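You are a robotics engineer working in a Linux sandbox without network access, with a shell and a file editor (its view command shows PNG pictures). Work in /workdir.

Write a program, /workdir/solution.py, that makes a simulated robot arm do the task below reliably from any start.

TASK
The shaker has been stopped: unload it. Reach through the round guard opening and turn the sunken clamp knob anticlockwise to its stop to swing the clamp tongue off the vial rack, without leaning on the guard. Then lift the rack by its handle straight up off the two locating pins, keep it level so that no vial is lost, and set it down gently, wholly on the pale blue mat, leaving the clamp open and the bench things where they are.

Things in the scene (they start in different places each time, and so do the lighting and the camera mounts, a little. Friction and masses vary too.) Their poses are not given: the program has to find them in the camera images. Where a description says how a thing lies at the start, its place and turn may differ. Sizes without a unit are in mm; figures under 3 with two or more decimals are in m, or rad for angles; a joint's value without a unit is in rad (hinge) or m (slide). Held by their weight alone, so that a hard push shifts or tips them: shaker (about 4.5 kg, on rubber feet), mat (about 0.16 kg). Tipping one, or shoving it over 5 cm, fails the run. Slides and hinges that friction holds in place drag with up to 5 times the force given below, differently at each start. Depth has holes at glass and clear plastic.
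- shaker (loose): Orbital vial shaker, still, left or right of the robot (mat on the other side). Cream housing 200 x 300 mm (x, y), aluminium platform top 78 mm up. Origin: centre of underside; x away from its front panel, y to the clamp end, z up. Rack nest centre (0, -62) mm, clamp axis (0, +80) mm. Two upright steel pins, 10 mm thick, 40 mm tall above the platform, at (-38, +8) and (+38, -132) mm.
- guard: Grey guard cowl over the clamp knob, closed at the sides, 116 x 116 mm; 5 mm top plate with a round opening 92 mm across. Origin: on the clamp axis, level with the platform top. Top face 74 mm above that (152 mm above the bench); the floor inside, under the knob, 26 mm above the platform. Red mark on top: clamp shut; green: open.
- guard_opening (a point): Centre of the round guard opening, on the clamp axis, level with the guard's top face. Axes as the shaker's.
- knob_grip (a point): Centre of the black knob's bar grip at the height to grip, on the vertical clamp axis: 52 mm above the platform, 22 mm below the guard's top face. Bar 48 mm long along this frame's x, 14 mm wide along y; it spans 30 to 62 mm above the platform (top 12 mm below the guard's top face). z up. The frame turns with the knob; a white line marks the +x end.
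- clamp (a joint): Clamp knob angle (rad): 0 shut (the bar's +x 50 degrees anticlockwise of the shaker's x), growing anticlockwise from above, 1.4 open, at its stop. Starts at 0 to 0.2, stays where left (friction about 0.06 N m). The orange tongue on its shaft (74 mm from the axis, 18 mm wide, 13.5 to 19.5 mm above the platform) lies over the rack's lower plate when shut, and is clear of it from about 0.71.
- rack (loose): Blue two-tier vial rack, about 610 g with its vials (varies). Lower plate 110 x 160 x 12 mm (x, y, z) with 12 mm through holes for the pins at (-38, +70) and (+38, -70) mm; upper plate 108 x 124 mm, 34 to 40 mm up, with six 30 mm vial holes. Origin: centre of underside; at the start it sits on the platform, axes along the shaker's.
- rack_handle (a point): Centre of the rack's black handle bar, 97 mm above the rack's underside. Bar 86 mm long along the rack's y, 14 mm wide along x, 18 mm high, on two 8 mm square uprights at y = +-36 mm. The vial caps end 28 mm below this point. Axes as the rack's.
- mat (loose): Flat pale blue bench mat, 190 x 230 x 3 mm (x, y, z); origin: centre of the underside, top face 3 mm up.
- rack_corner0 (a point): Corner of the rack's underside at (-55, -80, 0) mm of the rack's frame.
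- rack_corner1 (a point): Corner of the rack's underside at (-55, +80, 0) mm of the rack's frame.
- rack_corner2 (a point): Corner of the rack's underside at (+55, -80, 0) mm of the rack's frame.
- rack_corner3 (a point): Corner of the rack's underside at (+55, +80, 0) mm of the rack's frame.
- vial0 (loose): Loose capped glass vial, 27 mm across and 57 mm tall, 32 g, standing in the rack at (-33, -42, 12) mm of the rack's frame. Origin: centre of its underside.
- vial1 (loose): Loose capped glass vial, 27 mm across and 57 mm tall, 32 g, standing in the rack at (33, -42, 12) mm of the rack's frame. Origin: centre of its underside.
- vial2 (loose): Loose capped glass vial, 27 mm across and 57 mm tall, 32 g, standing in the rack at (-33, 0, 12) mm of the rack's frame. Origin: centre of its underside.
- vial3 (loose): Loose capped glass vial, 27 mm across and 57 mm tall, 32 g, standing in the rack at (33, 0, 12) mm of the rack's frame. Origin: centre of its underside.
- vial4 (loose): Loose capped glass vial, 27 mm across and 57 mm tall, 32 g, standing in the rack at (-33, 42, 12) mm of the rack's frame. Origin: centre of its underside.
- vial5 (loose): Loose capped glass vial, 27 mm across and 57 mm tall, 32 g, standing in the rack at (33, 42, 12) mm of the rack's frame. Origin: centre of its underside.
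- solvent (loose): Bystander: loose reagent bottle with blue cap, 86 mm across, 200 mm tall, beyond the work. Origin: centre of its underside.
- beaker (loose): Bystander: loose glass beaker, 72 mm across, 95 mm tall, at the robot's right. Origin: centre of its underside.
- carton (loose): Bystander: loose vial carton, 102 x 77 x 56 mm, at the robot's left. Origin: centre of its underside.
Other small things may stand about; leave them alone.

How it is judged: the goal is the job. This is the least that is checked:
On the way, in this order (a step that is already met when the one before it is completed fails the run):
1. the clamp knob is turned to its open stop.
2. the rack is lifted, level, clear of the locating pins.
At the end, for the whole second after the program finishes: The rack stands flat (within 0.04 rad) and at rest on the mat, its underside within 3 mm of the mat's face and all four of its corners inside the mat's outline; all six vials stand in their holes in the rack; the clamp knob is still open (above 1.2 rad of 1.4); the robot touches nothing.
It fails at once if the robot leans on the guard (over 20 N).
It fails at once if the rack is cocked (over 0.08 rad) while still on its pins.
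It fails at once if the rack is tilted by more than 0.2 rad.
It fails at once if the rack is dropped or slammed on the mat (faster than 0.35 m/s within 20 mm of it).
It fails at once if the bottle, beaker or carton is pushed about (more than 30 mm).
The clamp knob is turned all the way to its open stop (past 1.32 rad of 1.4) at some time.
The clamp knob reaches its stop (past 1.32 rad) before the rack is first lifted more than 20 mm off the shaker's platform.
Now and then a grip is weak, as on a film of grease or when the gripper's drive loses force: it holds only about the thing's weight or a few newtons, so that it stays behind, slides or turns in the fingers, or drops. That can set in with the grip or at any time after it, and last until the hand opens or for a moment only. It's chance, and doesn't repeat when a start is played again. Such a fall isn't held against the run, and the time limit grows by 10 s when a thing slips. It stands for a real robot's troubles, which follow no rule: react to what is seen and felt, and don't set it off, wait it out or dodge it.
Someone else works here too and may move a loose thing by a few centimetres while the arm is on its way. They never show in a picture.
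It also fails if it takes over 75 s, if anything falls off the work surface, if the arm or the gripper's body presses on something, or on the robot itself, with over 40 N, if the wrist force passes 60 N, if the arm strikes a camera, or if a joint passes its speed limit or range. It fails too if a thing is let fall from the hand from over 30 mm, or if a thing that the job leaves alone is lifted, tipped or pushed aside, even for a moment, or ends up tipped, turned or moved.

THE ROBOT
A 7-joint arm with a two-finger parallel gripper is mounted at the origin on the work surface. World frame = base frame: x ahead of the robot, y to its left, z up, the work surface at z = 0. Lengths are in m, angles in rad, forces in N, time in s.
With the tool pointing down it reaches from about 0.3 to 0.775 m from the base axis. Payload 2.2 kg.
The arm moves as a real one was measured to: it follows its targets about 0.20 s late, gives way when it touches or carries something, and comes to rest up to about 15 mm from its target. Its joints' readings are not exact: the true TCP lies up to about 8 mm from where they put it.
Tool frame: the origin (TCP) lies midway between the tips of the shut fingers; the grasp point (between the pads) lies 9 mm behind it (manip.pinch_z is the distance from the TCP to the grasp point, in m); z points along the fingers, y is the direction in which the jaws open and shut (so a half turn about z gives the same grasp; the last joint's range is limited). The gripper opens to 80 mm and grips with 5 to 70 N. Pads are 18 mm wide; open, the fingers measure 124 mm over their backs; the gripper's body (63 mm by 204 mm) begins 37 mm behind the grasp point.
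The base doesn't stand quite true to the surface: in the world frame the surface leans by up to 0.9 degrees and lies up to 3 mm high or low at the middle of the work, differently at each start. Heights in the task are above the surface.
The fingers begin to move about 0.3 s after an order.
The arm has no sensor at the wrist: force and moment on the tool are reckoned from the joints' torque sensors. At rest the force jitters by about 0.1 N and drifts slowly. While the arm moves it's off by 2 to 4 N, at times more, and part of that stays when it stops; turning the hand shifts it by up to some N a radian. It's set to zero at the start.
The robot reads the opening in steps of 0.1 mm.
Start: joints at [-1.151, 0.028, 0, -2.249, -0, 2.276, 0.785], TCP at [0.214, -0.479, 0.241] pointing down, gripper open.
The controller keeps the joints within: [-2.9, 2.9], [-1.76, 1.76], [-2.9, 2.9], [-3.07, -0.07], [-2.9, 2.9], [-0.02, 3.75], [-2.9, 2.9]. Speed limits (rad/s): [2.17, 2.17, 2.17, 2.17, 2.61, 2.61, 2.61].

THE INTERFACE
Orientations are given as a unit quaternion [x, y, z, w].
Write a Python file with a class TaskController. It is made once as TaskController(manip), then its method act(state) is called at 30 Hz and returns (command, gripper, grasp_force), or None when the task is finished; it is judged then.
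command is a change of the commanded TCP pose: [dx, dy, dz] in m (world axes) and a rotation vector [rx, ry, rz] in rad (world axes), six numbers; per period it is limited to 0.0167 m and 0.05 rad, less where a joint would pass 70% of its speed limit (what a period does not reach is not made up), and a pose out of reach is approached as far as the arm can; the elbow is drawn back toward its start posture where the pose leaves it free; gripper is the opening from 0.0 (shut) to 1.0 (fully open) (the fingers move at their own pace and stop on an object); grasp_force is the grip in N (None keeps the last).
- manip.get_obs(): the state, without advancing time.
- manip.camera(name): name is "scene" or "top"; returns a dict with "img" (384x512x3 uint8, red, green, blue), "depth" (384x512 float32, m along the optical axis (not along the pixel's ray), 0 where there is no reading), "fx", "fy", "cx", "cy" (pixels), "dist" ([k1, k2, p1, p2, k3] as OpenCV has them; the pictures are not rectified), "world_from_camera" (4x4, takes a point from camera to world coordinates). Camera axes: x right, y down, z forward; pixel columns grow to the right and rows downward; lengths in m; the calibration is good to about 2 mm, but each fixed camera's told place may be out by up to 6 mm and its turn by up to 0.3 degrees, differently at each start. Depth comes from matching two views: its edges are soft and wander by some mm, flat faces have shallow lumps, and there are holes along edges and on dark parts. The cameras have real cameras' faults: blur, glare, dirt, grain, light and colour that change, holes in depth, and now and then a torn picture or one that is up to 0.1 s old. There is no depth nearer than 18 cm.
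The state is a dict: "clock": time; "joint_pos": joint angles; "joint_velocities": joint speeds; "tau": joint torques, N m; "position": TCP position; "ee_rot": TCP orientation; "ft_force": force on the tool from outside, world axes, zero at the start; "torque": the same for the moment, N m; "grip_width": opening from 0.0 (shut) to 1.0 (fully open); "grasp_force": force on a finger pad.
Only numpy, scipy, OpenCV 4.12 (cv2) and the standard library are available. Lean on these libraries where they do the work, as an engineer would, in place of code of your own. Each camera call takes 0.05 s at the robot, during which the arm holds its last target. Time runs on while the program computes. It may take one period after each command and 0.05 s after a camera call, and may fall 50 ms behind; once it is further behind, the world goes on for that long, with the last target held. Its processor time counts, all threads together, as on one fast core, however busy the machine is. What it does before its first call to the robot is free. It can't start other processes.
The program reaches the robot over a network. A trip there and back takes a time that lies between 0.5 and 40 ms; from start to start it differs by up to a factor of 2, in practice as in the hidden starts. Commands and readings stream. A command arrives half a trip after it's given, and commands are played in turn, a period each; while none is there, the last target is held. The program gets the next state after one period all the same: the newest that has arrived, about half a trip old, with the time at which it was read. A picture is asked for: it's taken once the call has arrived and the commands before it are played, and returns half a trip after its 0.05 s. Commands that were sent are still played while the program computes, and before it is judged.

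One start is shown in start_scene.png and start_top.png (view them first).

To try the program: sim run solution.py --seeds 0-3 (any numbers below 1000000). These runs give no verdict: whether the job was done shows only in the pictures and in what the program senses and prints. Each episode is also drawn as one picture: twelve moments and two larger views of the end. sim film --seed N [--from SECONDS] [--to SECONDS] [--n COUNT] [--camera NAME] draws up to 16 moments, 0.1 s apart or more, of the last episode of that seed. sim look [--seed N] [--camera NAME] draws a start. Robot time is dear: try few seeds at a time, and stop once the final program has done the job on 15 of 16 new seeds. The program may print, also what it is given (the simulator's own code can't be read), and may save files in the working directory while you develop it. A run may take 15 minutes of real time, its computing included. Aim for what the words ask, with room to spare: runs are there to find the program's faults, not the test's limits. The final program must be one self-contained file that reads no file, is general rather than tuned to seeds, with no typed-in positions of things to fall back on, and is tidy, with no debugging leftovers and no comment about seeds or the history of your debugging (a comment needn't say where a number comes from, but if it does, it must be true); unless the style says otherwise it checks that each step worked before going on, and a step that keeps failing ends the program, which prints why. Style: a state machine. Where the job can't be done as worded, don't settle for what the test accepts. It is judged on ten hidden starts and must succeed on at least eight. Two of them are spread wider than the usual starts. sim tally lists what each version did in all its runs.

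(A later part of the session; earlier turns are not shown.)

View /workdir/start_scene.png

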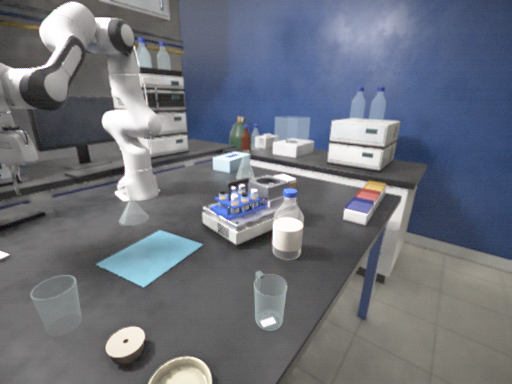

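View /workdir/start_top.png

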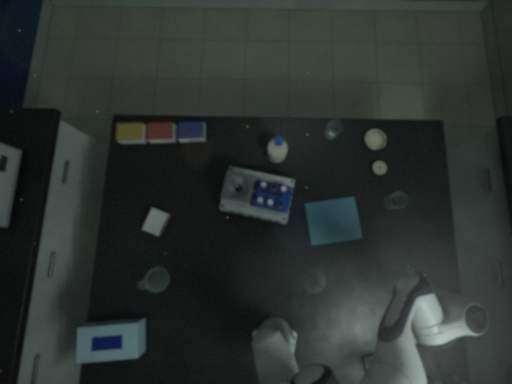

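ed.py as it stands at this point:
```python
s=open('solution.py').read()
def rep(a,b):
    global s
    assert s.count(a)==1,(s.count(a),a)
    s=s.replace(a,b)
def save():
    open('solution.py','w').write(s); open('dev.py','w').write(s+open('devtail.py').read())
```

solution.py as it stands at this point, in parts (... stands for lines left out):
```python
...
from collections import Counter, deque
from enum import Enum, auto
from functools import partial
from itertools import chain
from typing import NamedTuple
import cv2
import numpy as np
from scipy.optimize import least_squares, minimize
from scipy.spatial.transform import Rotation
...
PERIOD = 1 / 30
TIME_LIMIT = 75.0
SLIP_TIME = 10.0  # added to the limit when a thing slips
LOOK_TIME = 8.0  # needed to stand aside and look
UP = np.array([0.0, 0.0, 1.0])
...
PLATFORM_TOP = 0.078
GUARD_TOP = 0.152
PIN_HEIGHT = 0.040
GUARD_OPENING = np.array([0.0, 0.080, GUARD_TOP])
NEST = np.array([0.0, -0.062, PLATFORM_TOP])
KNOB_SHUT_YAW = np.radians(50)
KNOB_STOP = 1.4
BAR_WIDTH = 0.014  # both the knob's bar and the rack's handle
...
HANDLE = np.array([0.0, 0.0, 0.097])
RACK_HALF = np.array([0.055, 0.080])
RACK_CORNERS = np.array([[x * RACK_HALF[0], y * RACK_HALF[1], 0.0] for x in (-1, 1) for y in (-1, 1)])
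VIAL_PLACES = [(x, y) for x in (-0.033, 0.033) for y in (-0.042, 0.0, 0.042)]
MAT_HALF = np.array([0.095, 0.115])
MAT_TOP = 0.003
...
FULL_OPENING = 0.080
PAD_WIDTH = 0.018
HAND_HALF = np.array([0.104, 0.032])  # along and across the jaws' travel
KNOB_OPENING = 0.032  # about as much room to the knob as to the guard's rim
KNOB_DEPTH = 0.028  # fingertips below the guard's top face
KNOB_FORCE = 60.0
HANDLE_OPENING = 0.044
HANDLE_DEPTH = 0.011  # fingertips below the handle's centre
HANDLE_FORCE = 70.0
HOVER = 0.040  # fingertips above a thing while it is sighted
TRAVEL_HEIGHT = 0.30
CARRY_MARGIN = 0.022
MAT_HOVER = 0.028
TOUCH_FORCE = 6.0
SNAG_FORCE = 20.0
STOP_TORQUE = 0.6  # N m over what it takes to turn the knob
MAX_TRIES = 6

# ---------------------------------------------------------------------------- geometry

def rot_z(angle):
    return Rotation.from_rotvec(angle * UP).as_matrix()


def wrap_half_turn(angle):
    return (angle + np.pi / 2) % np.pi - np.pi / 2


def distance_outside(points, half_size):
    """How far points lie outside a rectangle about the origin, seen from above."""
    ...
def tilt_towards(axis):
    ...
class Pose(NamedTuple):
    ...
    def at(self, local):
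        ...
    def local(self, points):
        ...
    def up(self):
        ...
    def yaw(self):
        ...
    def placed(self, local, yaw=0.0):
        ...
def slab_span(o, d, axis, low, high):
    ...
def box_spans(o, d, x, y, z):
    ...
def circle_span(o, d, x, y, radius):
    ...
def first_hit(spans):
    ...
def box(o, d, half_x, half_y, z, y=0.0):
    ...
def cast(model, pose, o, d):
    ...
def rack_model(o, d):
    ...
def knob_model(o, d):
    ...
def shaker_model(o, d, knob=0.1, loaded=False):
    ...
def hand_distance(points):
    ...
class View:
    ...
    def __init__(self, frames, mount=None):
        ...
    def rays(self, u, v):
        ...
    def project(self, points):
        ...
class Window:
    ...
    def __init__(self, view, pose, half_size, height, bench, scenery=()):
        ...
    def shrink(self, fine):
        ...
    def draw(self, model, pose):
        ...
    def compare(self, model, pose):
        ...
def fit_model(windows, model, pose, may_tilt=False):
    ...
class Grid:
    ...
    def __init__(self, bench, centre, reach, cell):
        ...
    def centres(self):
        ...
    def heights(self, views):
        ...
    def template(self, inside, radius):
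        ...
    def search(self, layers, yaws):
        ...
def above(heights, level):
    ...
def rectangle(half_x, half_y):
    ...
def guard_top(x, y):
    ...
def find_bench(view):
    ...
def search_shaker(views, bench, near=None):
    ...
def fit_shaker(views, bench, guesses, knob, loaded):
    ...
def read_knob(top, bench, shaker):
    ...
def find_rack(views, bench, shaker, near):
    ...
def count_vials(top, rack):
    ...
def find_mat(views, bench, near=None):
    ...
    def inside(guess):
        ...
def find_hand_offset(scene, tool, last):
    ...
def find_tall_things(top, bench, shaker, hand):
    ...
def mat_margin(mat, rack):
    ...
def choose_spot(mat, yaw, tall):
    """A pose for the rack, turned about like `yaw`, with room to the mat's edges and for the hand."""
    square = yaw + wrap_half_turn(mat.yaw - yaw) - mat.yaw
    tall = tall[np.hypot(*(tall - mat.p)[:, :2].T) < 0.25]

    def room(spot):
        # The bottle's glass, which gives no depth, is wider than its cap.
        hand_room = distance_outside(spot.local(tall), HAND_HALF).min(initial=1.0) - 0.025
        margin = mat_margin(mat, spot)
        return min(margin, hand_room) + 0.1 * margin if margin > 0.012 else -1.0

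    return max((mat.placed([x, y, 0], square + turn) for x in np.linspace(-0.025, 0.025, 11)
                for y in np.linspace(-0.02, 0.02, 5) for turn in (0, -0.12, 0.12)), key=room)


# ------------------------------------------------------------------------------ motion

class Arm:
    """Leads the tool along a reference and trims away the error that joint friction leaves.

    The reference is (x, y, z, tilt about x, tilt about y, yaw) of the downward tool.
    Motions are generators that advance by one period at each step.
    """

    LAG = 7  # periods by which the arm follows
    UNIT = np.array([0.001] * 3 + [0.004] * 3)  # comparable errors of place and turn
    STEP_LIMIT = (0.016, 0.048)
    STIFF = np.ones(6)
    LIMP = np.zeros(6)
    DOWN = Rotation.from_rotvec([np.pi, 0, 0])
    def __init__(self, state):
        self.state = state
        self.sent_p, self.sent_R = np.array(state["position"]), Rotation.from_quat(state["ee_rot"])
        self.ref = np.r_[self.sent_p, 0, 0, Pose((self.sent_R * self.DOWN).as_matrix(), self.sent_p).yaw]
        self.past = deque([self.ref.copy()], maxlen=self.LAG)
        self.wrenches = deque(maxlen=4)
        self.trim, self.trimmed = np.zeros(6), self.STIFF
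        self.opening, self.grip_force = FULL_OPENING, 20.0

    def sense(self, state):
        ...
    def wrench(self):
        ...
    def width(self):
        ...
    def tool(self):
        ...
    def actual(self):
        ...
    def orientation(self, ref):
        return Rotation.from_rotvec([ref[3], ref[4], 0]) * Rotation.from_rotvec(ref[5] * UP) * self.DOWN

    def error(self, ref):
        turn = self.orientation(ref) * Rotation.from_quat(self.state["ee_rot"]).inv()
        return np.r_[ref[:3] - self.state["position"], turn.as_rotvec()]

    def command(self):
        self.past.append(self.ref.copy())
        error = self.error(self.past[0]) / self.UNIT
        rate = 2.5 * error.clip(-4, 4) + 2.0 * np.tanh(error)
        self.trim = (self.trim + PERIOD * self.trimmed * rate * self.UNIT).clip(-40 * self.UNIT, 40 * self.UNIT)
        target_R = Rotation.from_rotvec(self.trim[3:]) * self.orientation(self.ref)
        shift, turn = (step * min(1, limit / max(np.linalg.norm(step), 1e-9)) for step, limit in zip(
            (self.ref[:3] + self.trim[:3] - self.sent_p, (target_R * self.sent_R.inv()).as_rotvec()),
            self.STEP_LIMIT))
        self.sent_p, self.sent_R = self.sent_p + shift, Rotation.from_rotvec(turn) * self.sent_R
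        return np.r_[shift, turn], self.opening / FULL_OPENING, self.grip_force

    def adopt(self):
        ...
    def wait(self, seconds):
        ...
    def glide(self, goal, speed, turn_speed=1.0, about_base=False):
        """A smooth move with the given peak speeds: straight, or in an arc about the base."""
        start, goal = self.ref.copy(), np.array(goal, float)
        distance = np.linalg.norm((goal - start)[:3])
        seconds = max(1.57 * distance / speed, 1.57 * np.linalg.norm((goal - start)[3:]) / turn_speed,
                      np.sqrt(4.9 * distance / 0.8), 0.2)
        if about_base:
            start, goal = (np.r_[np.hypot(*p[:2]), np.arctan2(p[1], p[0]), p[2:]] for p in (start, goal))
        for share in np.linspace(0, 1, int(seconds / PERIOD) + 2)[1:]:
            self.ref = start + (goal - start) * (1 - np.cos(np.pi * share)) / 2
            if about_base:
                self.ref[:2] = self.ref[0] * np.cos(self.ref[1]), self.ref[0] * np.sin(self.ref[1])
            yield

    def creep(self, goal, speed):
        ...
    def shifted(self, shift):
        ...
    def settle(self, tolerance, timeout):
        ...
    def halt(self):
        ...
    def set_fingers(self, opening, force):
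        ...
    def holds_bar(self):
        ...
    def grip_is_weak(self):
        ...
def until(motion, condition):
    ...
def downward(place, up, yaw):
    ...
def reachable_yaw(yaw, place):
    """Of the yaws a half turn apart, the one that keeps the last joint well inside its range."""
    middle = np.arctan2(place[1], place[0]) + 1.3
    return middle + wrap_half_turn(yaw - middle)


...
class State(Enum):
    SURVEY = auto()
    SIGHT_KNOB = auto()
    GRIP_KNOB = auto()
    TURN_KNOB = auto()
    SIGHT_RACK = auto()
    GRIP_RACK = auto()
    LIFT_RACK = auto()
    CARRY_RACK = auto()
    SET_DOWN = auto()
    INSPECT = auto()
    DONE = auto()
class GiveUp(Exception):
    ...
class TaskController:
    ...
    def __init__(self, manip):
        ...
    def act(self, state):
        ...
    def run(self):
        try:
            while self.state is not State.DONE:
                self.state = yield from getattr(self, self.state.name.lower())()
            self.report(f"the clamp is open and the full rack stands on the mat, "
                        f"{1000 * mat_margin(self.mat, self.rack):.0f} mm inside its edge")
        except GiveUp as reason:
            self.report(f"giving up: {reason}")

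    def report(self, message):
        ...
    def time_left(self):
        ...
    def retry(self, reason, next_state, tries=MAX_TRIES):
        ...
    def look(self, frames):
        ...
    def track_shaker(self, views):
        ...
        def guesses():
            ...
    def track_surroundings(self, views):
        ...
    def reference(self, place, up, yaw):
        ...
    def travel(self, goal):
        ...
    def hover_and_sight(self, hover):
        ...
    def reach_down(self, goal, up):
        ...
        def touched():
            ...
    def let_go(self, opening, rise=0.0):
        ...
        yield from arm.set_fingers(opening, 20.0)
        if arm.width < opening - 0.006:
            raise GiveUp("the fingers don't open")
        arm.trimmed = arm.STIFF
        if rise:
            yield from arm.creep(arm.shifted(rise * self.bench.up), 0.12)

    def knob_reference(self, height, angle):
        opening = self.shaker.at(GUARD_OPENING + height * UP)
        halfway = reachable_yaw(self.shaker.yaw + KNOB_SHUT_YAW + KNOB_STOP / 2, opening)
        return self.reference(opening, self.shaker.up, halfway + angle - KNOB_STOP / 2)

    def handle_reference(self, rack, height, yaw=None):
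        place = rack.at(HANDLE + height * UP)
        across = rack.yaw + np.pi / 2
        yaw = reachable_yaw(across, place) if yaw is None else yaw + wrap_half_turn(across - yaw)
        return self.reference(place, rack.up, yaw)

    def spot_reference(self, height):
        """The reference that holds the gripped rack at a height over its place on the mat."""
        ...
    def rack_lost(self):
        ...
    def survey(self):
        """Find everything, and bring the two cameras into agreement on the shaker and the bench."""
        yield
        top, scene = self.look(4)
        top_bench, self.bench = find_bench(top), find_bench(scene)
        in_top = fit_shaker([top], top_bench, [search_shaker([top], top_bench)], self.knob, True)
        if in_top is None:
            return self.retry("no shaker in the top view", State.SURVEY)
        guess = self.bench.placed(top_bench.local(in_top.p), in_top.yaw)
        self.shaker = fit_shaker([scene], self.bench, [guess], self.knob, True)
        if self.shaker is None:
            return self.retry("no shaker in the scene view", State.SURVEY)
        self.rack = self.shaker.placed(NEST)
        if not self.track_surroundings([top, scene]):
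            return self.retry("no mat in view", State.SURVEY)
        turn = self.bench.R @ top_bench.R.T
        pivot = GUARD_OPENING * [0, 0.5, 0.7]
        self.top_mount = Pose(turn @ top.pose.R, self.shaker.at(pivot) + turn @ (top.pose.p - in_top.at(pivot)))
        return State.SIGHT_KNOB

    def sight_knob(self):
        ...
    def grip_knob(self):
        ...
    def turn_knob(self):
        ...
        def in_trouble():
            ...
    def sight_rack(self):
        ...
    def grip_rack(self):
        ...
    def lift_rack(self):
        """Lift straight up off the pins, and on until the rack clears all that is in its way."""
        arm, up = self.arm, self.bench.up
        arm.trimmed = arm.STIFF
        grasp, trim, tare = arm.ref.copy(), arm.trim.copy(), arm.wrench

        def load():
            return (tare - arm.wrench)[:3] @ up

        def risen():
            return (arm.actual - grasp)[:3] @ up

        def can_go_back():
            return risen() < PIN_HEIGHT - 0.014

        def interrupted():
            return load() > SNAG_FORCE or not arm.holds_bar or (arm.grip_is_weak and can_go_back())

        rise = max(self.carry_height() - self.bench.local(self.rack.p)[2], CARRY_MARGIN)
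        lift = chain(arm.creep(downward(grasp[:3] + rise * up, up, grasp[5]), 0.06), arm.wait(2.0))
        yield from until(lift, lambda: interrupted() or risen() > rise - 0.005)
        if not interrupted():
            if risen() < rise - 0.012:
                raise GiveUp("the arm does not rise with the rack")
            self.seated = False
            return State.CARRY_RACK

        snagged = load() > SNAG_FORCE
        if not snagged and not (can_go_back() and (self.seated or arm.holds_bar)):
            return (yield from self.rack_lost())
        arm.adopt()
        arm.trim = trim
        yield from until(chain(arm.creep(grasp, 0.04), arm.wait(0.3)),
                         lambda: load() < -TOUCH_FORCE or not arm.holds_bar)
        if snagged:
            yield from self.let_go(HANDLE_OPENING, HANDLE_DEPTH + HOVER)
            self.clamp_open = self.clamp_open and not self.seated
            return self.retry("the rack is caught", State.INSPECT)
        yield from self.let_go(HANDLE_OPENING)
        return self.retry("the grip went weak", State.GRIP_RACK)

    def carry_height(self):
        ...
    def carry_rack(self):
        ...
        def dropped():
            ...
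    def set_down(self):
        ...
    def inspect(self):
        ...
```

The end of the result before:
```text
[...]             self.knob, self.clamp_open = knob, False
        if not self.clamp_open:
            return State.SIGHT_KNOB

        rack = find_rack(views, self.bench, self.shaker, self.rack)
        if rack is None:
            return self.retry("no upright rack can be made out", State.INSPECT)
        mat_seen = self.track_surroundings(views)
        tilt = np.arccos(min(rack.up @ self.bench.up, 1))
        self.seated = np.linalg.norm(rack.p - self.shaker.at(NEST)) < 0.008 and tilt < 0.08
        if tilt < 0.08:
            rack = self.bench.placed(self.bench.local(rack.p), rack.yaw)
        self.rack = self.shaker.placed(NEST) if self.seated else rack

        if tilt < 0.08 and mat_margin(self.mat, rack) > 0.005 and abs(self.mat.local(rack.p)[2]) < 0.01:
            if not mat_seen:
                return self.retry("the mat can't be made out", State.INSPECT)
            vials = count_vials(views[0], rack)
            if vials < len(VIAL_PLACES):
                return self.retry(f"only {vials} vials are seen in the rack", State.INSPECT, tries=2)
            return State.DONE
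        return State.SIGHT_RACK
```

```bash
cd /workdir; python3 - <<'E'
import ed
from ed import *
rep('''    STEP_LIMIT = (0.016, 0.048)
    STIFF = np.ones(6)
    LIMP = np.zeros(6)
''','''    ACCELERATION = 0.8
''')
rep('''        self.trim, self.trimmed = np.zeros(6), self.STIFF
''','''        self.trim = np.zeros(6)
        self.trimming = True  # off while the arm should give way to what it touches
''')
a=s.index("        error = self.error(self.past[0]) / self.UNIT");b=s.index("        self.sent_p, self.sent_R = self.sent_p + shift")
rep(s[a:b],'''        if self.trimming:
            error = self.error(self.past[0]) / self.UNIT
            rate = 2.5 * error.clip(-4, 4) + 2.0 * np.tanh(error)
            self.trim = (self.trim + PERIOD * rate * self.UNIT).clip(-40 * self.UNIT, 40 * self.UNIT)
        target_R = Rotation.from_rotvec(self.trim[3:]) * self.orientation(self.ref)
        shift = limited(self.ref[:3] + self.trim[:3] - self.sent_p, 0.016)
        turn = limited((target_R * self.sent_R.inv()).as_rotvec(), 0.048)
''')
rep('''    def command(self):
''','''    def command(self):
        """This period's order to the robot."""
''')
rep('''def wrap_half_turn(angle):''','''def limited(vector, length):
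    return vector * length / max(np.linalg.norm(vector), length)


def wrap_half_turn(angle):''')
rep('''        seconds = max(1.57 * distance / speed, 1.57 * np.linalg.norm((goal - start)[3:]) / turn_speed,
                      np.sqrt(4.9 * distance / 0.8), 0.2)''','''        seconds = max(np.pi / 2 * max(distance / speed, np.linalg.norm((goal - start)[3:]) / turn_speed),
                      np.pi * np.sqrt(distance / (2 * self.ACCELERATION)), 0.2)''')
for w in('self','arm'):
    ed.s=ed.s.replace(f'{w}.trimmed = {w}.STIFF',f'{w}.trimming = True').replace(f'{w}.trimmed = {w}.LIMP',f'{w}.trimming = False')
rep("place[0]) + 1.3","place[0]) + 1.15")
rep('''        if not snagged and not (can_go_back() and (self.seated or arm.holds_bar)):
''','''        still_pinned = self.seated and risen() < PIN_HEIGHT - 0.004
        if not (snagged or still_pinned or arm.holds_bar):
''')
rep('''        def can_go_back():
            return risen() < PIN_HEIGHT - 0.014

        def interrupted():
            return load() > SNAG_FORCE or not arm.holds_bar or (arm.grip_is_weak and can_go_back())
''','''        def interrupted():
            can_go_back = risen() < PIN_HEIGHT - 0.014  # the arm runs on a little after an order
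            return load() > SNAG_FORCE or not arm.holds_bar or (arm.grip_is_weak and can_go_back)
''')
rep('''        pivot = GUARD_OPENING * [0, 0.5, 0.7]
''','''        pivot = GUARD_TOP * 0.7 * UP
''')
rep('''    def knob_reference(self, height, angle):
''','''    def knob_reference(self, height, angle):
        """The reference for fingertips at a height over the guard's top, square to the knob at `angle`."""
''')
rep('''    def handle_reference(self, rack, height, yaw=None):
''','''    def handle_reference(self, rack, height, yaw=None):
        """The reference for fingertips at a height over a rack's handle, turned about like `yaw` if given."""
''')
rep('''self.report(f"the clamp is open and the full''','''self.report("the clamp is open and the full''')
save()
E
grep -n "trimmed\|LIMP\|STIFF" solution.py; python3 -m pyflakes solution.py 2>&1|head; sim run solution.py --seeds 100-107 | cut -c1-230
```

```text
seed 100: ran (38.15 s, 1.3 s of it while the program computed)
  peaks (forces smoothed over 0.04 s; joint_speed as a share of its limit): {'wrist_N': 7.63, 'joint_speed': 0.49}
  printed:
    [ 36.0 s] DONE: the clamp is open and the full rack stands on the mat, 33 mm inside its edge
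seed 101: ran (40.49 s, 1.21 s of it while the program computed)
  peaks (forces smoothed over 0.04 s; joint_speed as a share of its limit): {'wrist_N': 7.67, 'joint_speed': 0.36}
  printed:
    [ 38.1 s] DONE: the clamp is open and the full rack stands on the mat, 27 mm inside its edge
seed 102: ran (38.88 s, 1.09 s of it while the program computed)
  peaks (forces smoothed over 0.04 s; joint_speed as a share of its limit): {'wrist_N': 7.79, 'joint_speed': 0.34}; upsets: ['mat was moved 26 mm at 26.2 s']
  printed:
    [ 28.4 s] CARRY_RACK: the mat has been moved; following it
    [ 36.7 s] DONE: the clamp is open and the full rack stands on the mat, 31 mm inside its edge
seed 103: ran (43.48 s, 1.37 s of it while the program computed)
  peaks (forces smoothed over 0.04 s; joint_speed as a share of its limit): {'wrist_N': 9.98, 'joint_speed': 0.38}; upsets: ['mat was moved 18 mm at 30.9 s']
  printed:
    [ 33.0 s] CARRY_RACK: the mat has been moved; following it
    [ 41.3 s] DONE: the clamp is open and the full rack stands on the mat, 25 mm inside its edge
seed 104: ran (38.99 s, 1.27 s of it while the program computed)
  peaks (forces smoothed over 0.04 s; joint_speed as a share of its limit): {'wrist_N': 7.38, 'joint_speed': 0.36}
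  printed:
    [ 36.8 s] DONE: the clamp is open and the full rack stands on the mat, 32 mm inside its edge
seed 105: ran (39.26 s, 1.14 s of it while the program computed)
  peaks (forces smoothed over 0.04 s; joint_speed as a share of its limit): {'wrist_N': 7.69, 'joint_speed': 0.4}; upsets: ['mat was moved 29 mm at 27.2 s']
  printed:
    [ 28.8 s] CARRY_RACK: the mat has been moved; following it
    [ 37.1 s] DONE: the clamp is open and the full rack stands on the mat, 30 mm inside its edge
seed 106: ran (41.43 s, 1.45 s of it while the program computed)
  peaks (forces smoothed over 0.04 s; joint_speed as a share of its limit): {'wrist_N': 7.41, 'joint_speed': 0.36}
  printed:
    [ 39.0 s] DONE: the clamp is open and the full rack stands on the mat, 33 mm inside its edge
seed 107: ran (37.52 s, 1.02 s of it while the program computed)
  peaks (forces smoothed over 0.04 s; joint_speed as a share of its limit): {'wrist_N': 7.47, 'joint_speed': 0.37}
  printed:
    [ 35.3 s] DONE: the clamp is open and the full rack stands on the mat, 29 mm inside its edge
seed 100 drawn, picture: /workdir/pics/film_32_100.png
seed 101 drawn, picture: /workdir/pics/film_32_101.png
seed 102 drawn, picture: /workdir/pics/film_32_102.png
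seed 103 drawn, picture: /workdir/pics/film_32_103.png
seed 104 drawn, picture: /workdir/pics/film_32_104.png
seed 105 drawn, picture: /workdir/pics/film_32_105.png
seed 106 drawn, picture: /workdir/pics/film_32_106.png
seed 107 drawn, picture: /workdir/pics/film_32_107.png
8 run
```

```bash
cd /workdir; sim run solution.py --seeds 108-115 | cut -c1-230; sim tally; python3 -c "
import cv2,numpy as np,glob
I=[cv2.imread(sorted(glob.glob(f'pics/film_*_{s}.png'))[-1]) for s in range(100,116)]
I=[cv2.resize(i[790:1050,90:520],None,fx=1.15,fy=1.15,interpolation=cv2.INTER_CUBIC) for i in I]
cv2.imwrite('o.png',np.vstack([np.hstack(I[k*4:k*4+4]) for k in range(4)]))"
```

View /workdir/o.png

```text
seed 108: ran (40.34 s, 1.22 s of it while the program computed)
  peaks (forces smoothed over 0.04 s; joint_speed as a share of its limit): {'wrist_N': 8.23, 'joint_speed': 0.45}; upsets: ['mat was moved 27 mm at 27.3 s']
  printed:
    [ 29.7 s] CARRY_RACK: the mat has been moved; following it
    [ 38.2 s] DONE: the clamp is open and the full rack stands on the mat, 32 mm inside its edge
seed 109: ran (42.26 s, 1.38 s of it while the program computed)
  peaks (forces smoothed over 0.04 s; joint_speed as a share of its limit): {'wrist_N': 8.02, 'joint_speed': 0.35}
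  printed:
    [ 25.1 s] LIFT_RACK: the grip went weak; trying again
    [ 40.1 s] DONE: the clamp is open and the full rack stands on the mat, 26 mm inside its edge
seed 110: ran (38.7 s, 1.23 s of it while the program computed)
  peaks (forces smoothed over 0.04 s; joint_speed as a share of its limit): {'wrist_N': 7.8, 'joint_speed': 0.38}
  printed:
    [ 36.5 s] DONE: the clamp is open and the full rack stands on the mat, 27 mm inside its edge
seed 111: ran (37.9 s, 1.01 s of it while the program computed)
  peaks (forces smoothed over 0.04 s; joint_speed as a share of its limit): {'wrist_N': 8.06, 'joint_speed': 0.38}
  printed:
    [ 35.7 s] DONE: the clamp is open and the full rack stands on the mat, 33 mm inside its edge
seed 112: ran (38.68 s, 1.18 s of it while the program computed)
  peaks (forces smoothed over 0.04 s; joint_speed as a share of its limit): {'wrist_N': 7.57, 'joint_speed': 0.36}
  printed:
    [ 36.5 s] DONE: the clamp is open and the full rack stands on the mat, 30 mm inside its edge
seed 113: ran (37.89 s, 1.15 s of it while the program computed)
  peaks (forces smoothed over 0.04 s; joint_speed as a share of its limit): {'wrist_N': 8.66, 'joint_speed': 0.33}
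  printed:
    [ 35.7 s] DONE: the clamp is open and the full rack stands on the mat, 29 mm inside its edge
seed 114: ran (41.88 s, 1.35 s of it while the program computed)
  peaks (forces smoothed over 0.04 s; joint_speed as a share of its limit): {'wrist_N': 10.46, 'joint_speed': 0.39}
  printed:
    [ 39.6 s] DONE: the clamp is open and the full rack stands on the mat, 27 mm inside its edge
seed 115: ran (41.03 s, 1.28 s of it while the program computed)
  peaks (forces smoothed over 0.04 s; joint_speed as a share of its limit): {'wrist_N': 7.83, 'joint_speed': 0.4}
  printed:
    [ 38.8 s] DONE: the clamp is open and the full rack stands on the mat, 27 mm inside its edge
seed 108 drawn, picture: /workdir/pics/film_40_108.png
seed 109 drawn, picture: /workdir/pics/film_40_109.png
seed 110 drawn, picture: /workdir/pics/film_40_110.png
seed 111 drawn, picture: /workdir/pics/film_40_111.png
seed 112 drawn, picture: /workdir/pics/film_40_112.png
seed 113 drawn, picture: /workdir/pics/film_40_113.png
seed 114 drawn, picture: /workdir/pics/film_40_114.png
seed 115 drawn, picture: /workdir/pics/film_40_115.png
8 run
version 1, grab.py: 4 runs, on seeds 0-3; peak wrist force 0 N, highest fall 0 mm, largest shift of a thing to be left alone 0 mm
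version 2, exp1.py: 2 runs, on seeds 0-1; peak wrist force 1 N, highest fall 0 mm, largest shift of a thing to be left alone 0 mm
version 3, dev.py: 2 runs, on seeds 0-1; peak wrist force 8 N, highest fall 0 mm, largest shift of a thing to be left alone 0 mm
version 4, dev.py: 2 runs, on seeds 0-1; peak wrist force 10 N, highest fall 2 mm, largest shift of a thing to be left alone 0 mm
version 5, dev.py: 8 runs, on seeds 4-11; peak wrist force 11 N, highest fall 2 mm, largest shift of a thing to be left alone 0 mm
version 6, dev2.py: 4 runs, on seeds 0-1,6-7; peak wrist force 33 N, highest fall 636 mm, largest shift of a thing to be left alone 24 mm
version 7, dev2.py: 2 runs, on seeds 4,7; peak wrist force 12 N, highest fall 12 mm, largest shift of a thing to be left alone 0 mm
version 8, solution.py as it stands: 16 runs, on seeds 100-115; peak wrist force 10 N, highest fall 3 mm, largest shift of a thing to be left alone 0 mm
```

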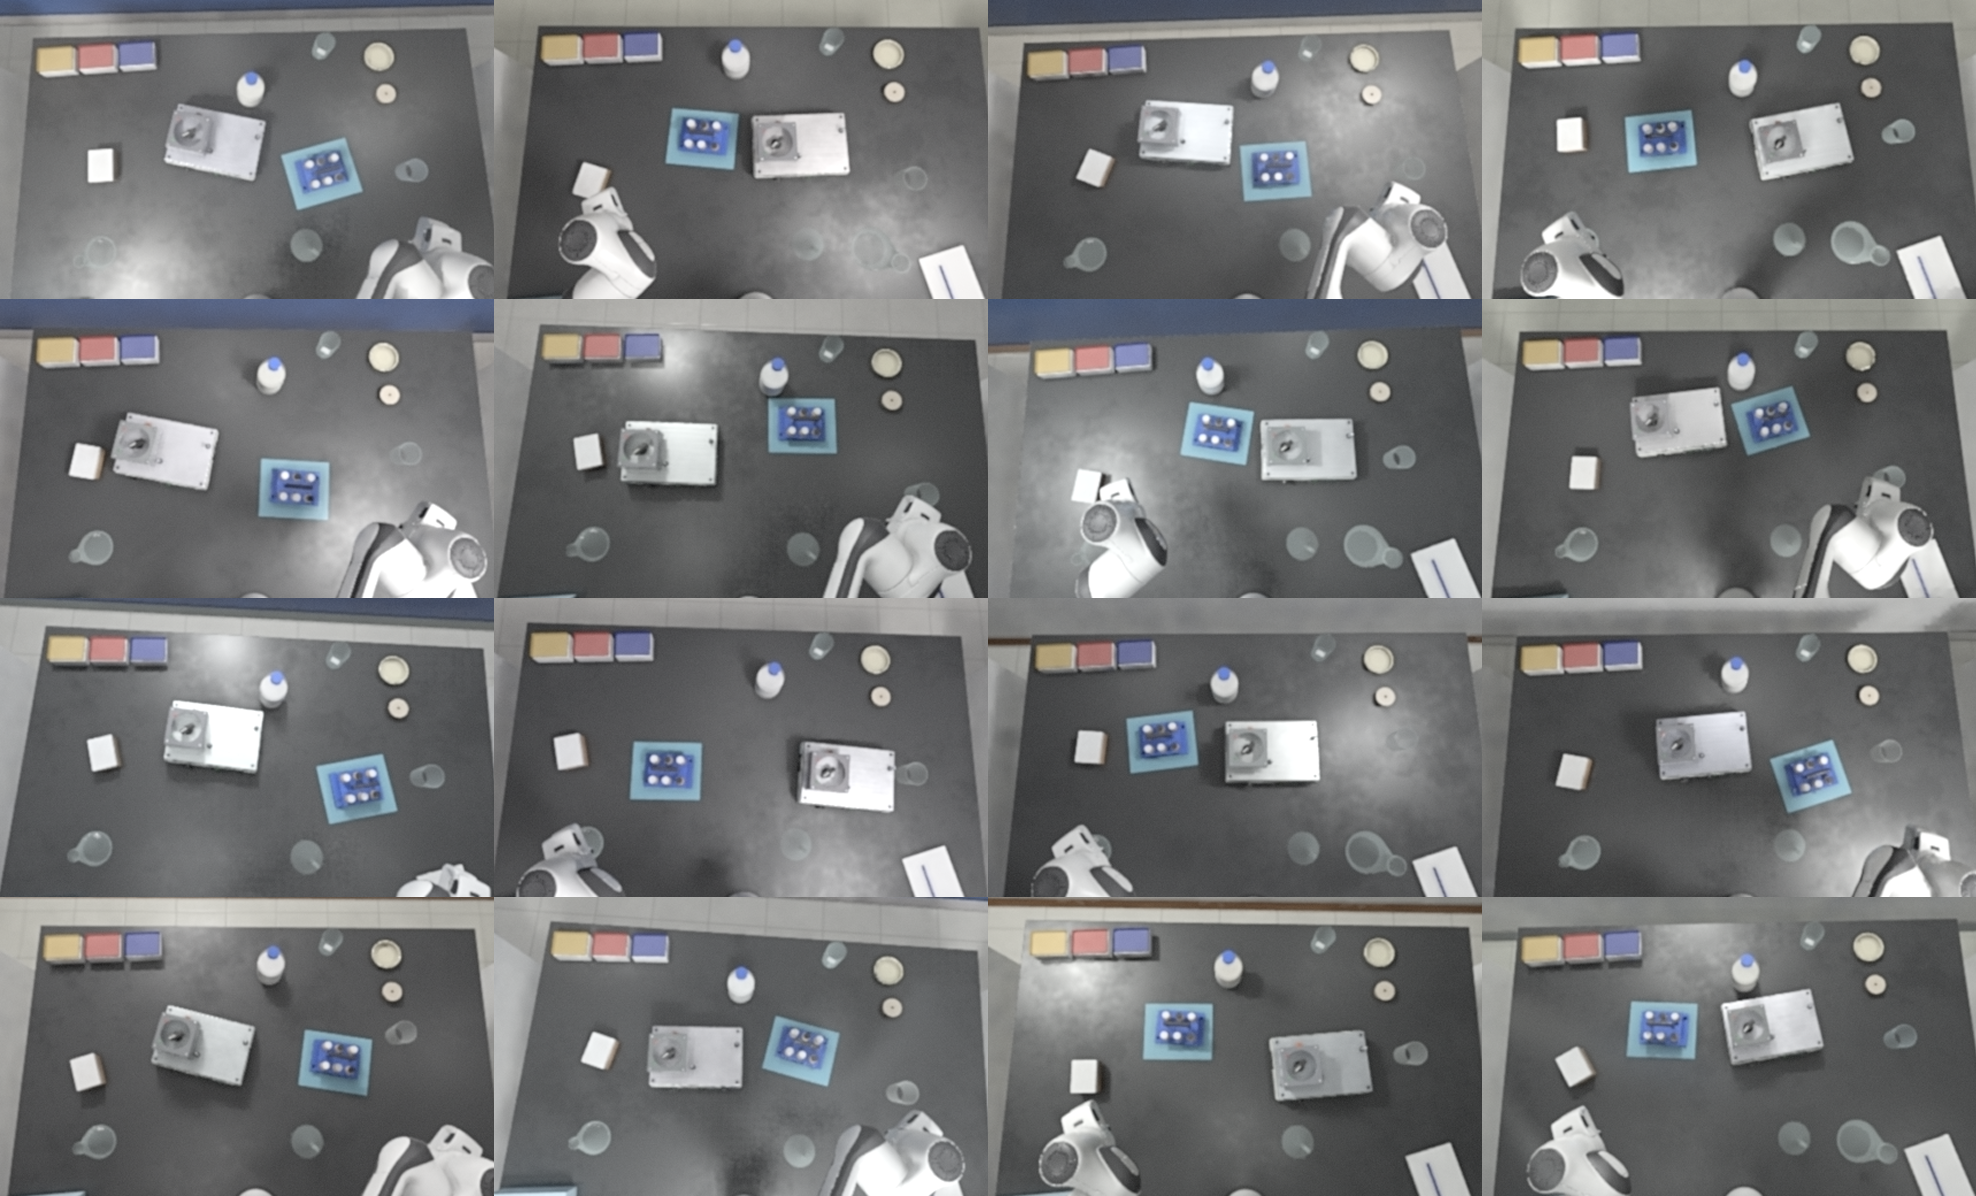

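```bash
cd /workdir; rm -rf data __pycache__ o.png grab.py exp1.py dev.py dev2.py devtail.py inj.py ed.py kin.py perc.py replay.py salv.py show.py t[0-9]*.py v[0-9].py; ls; grep -n -i "seed\|pickle\|open(\|debug" solution.py; sim tally | tail -1
```

```text
pics
solution.py
start_scene.png
start_top.png
version 8, solution.py as it stands: 16 runs, on seeds 100-115; peak wrist force 10 N, highest fall 3 mm, largest shift of a thing to be left alone 0 mm
```

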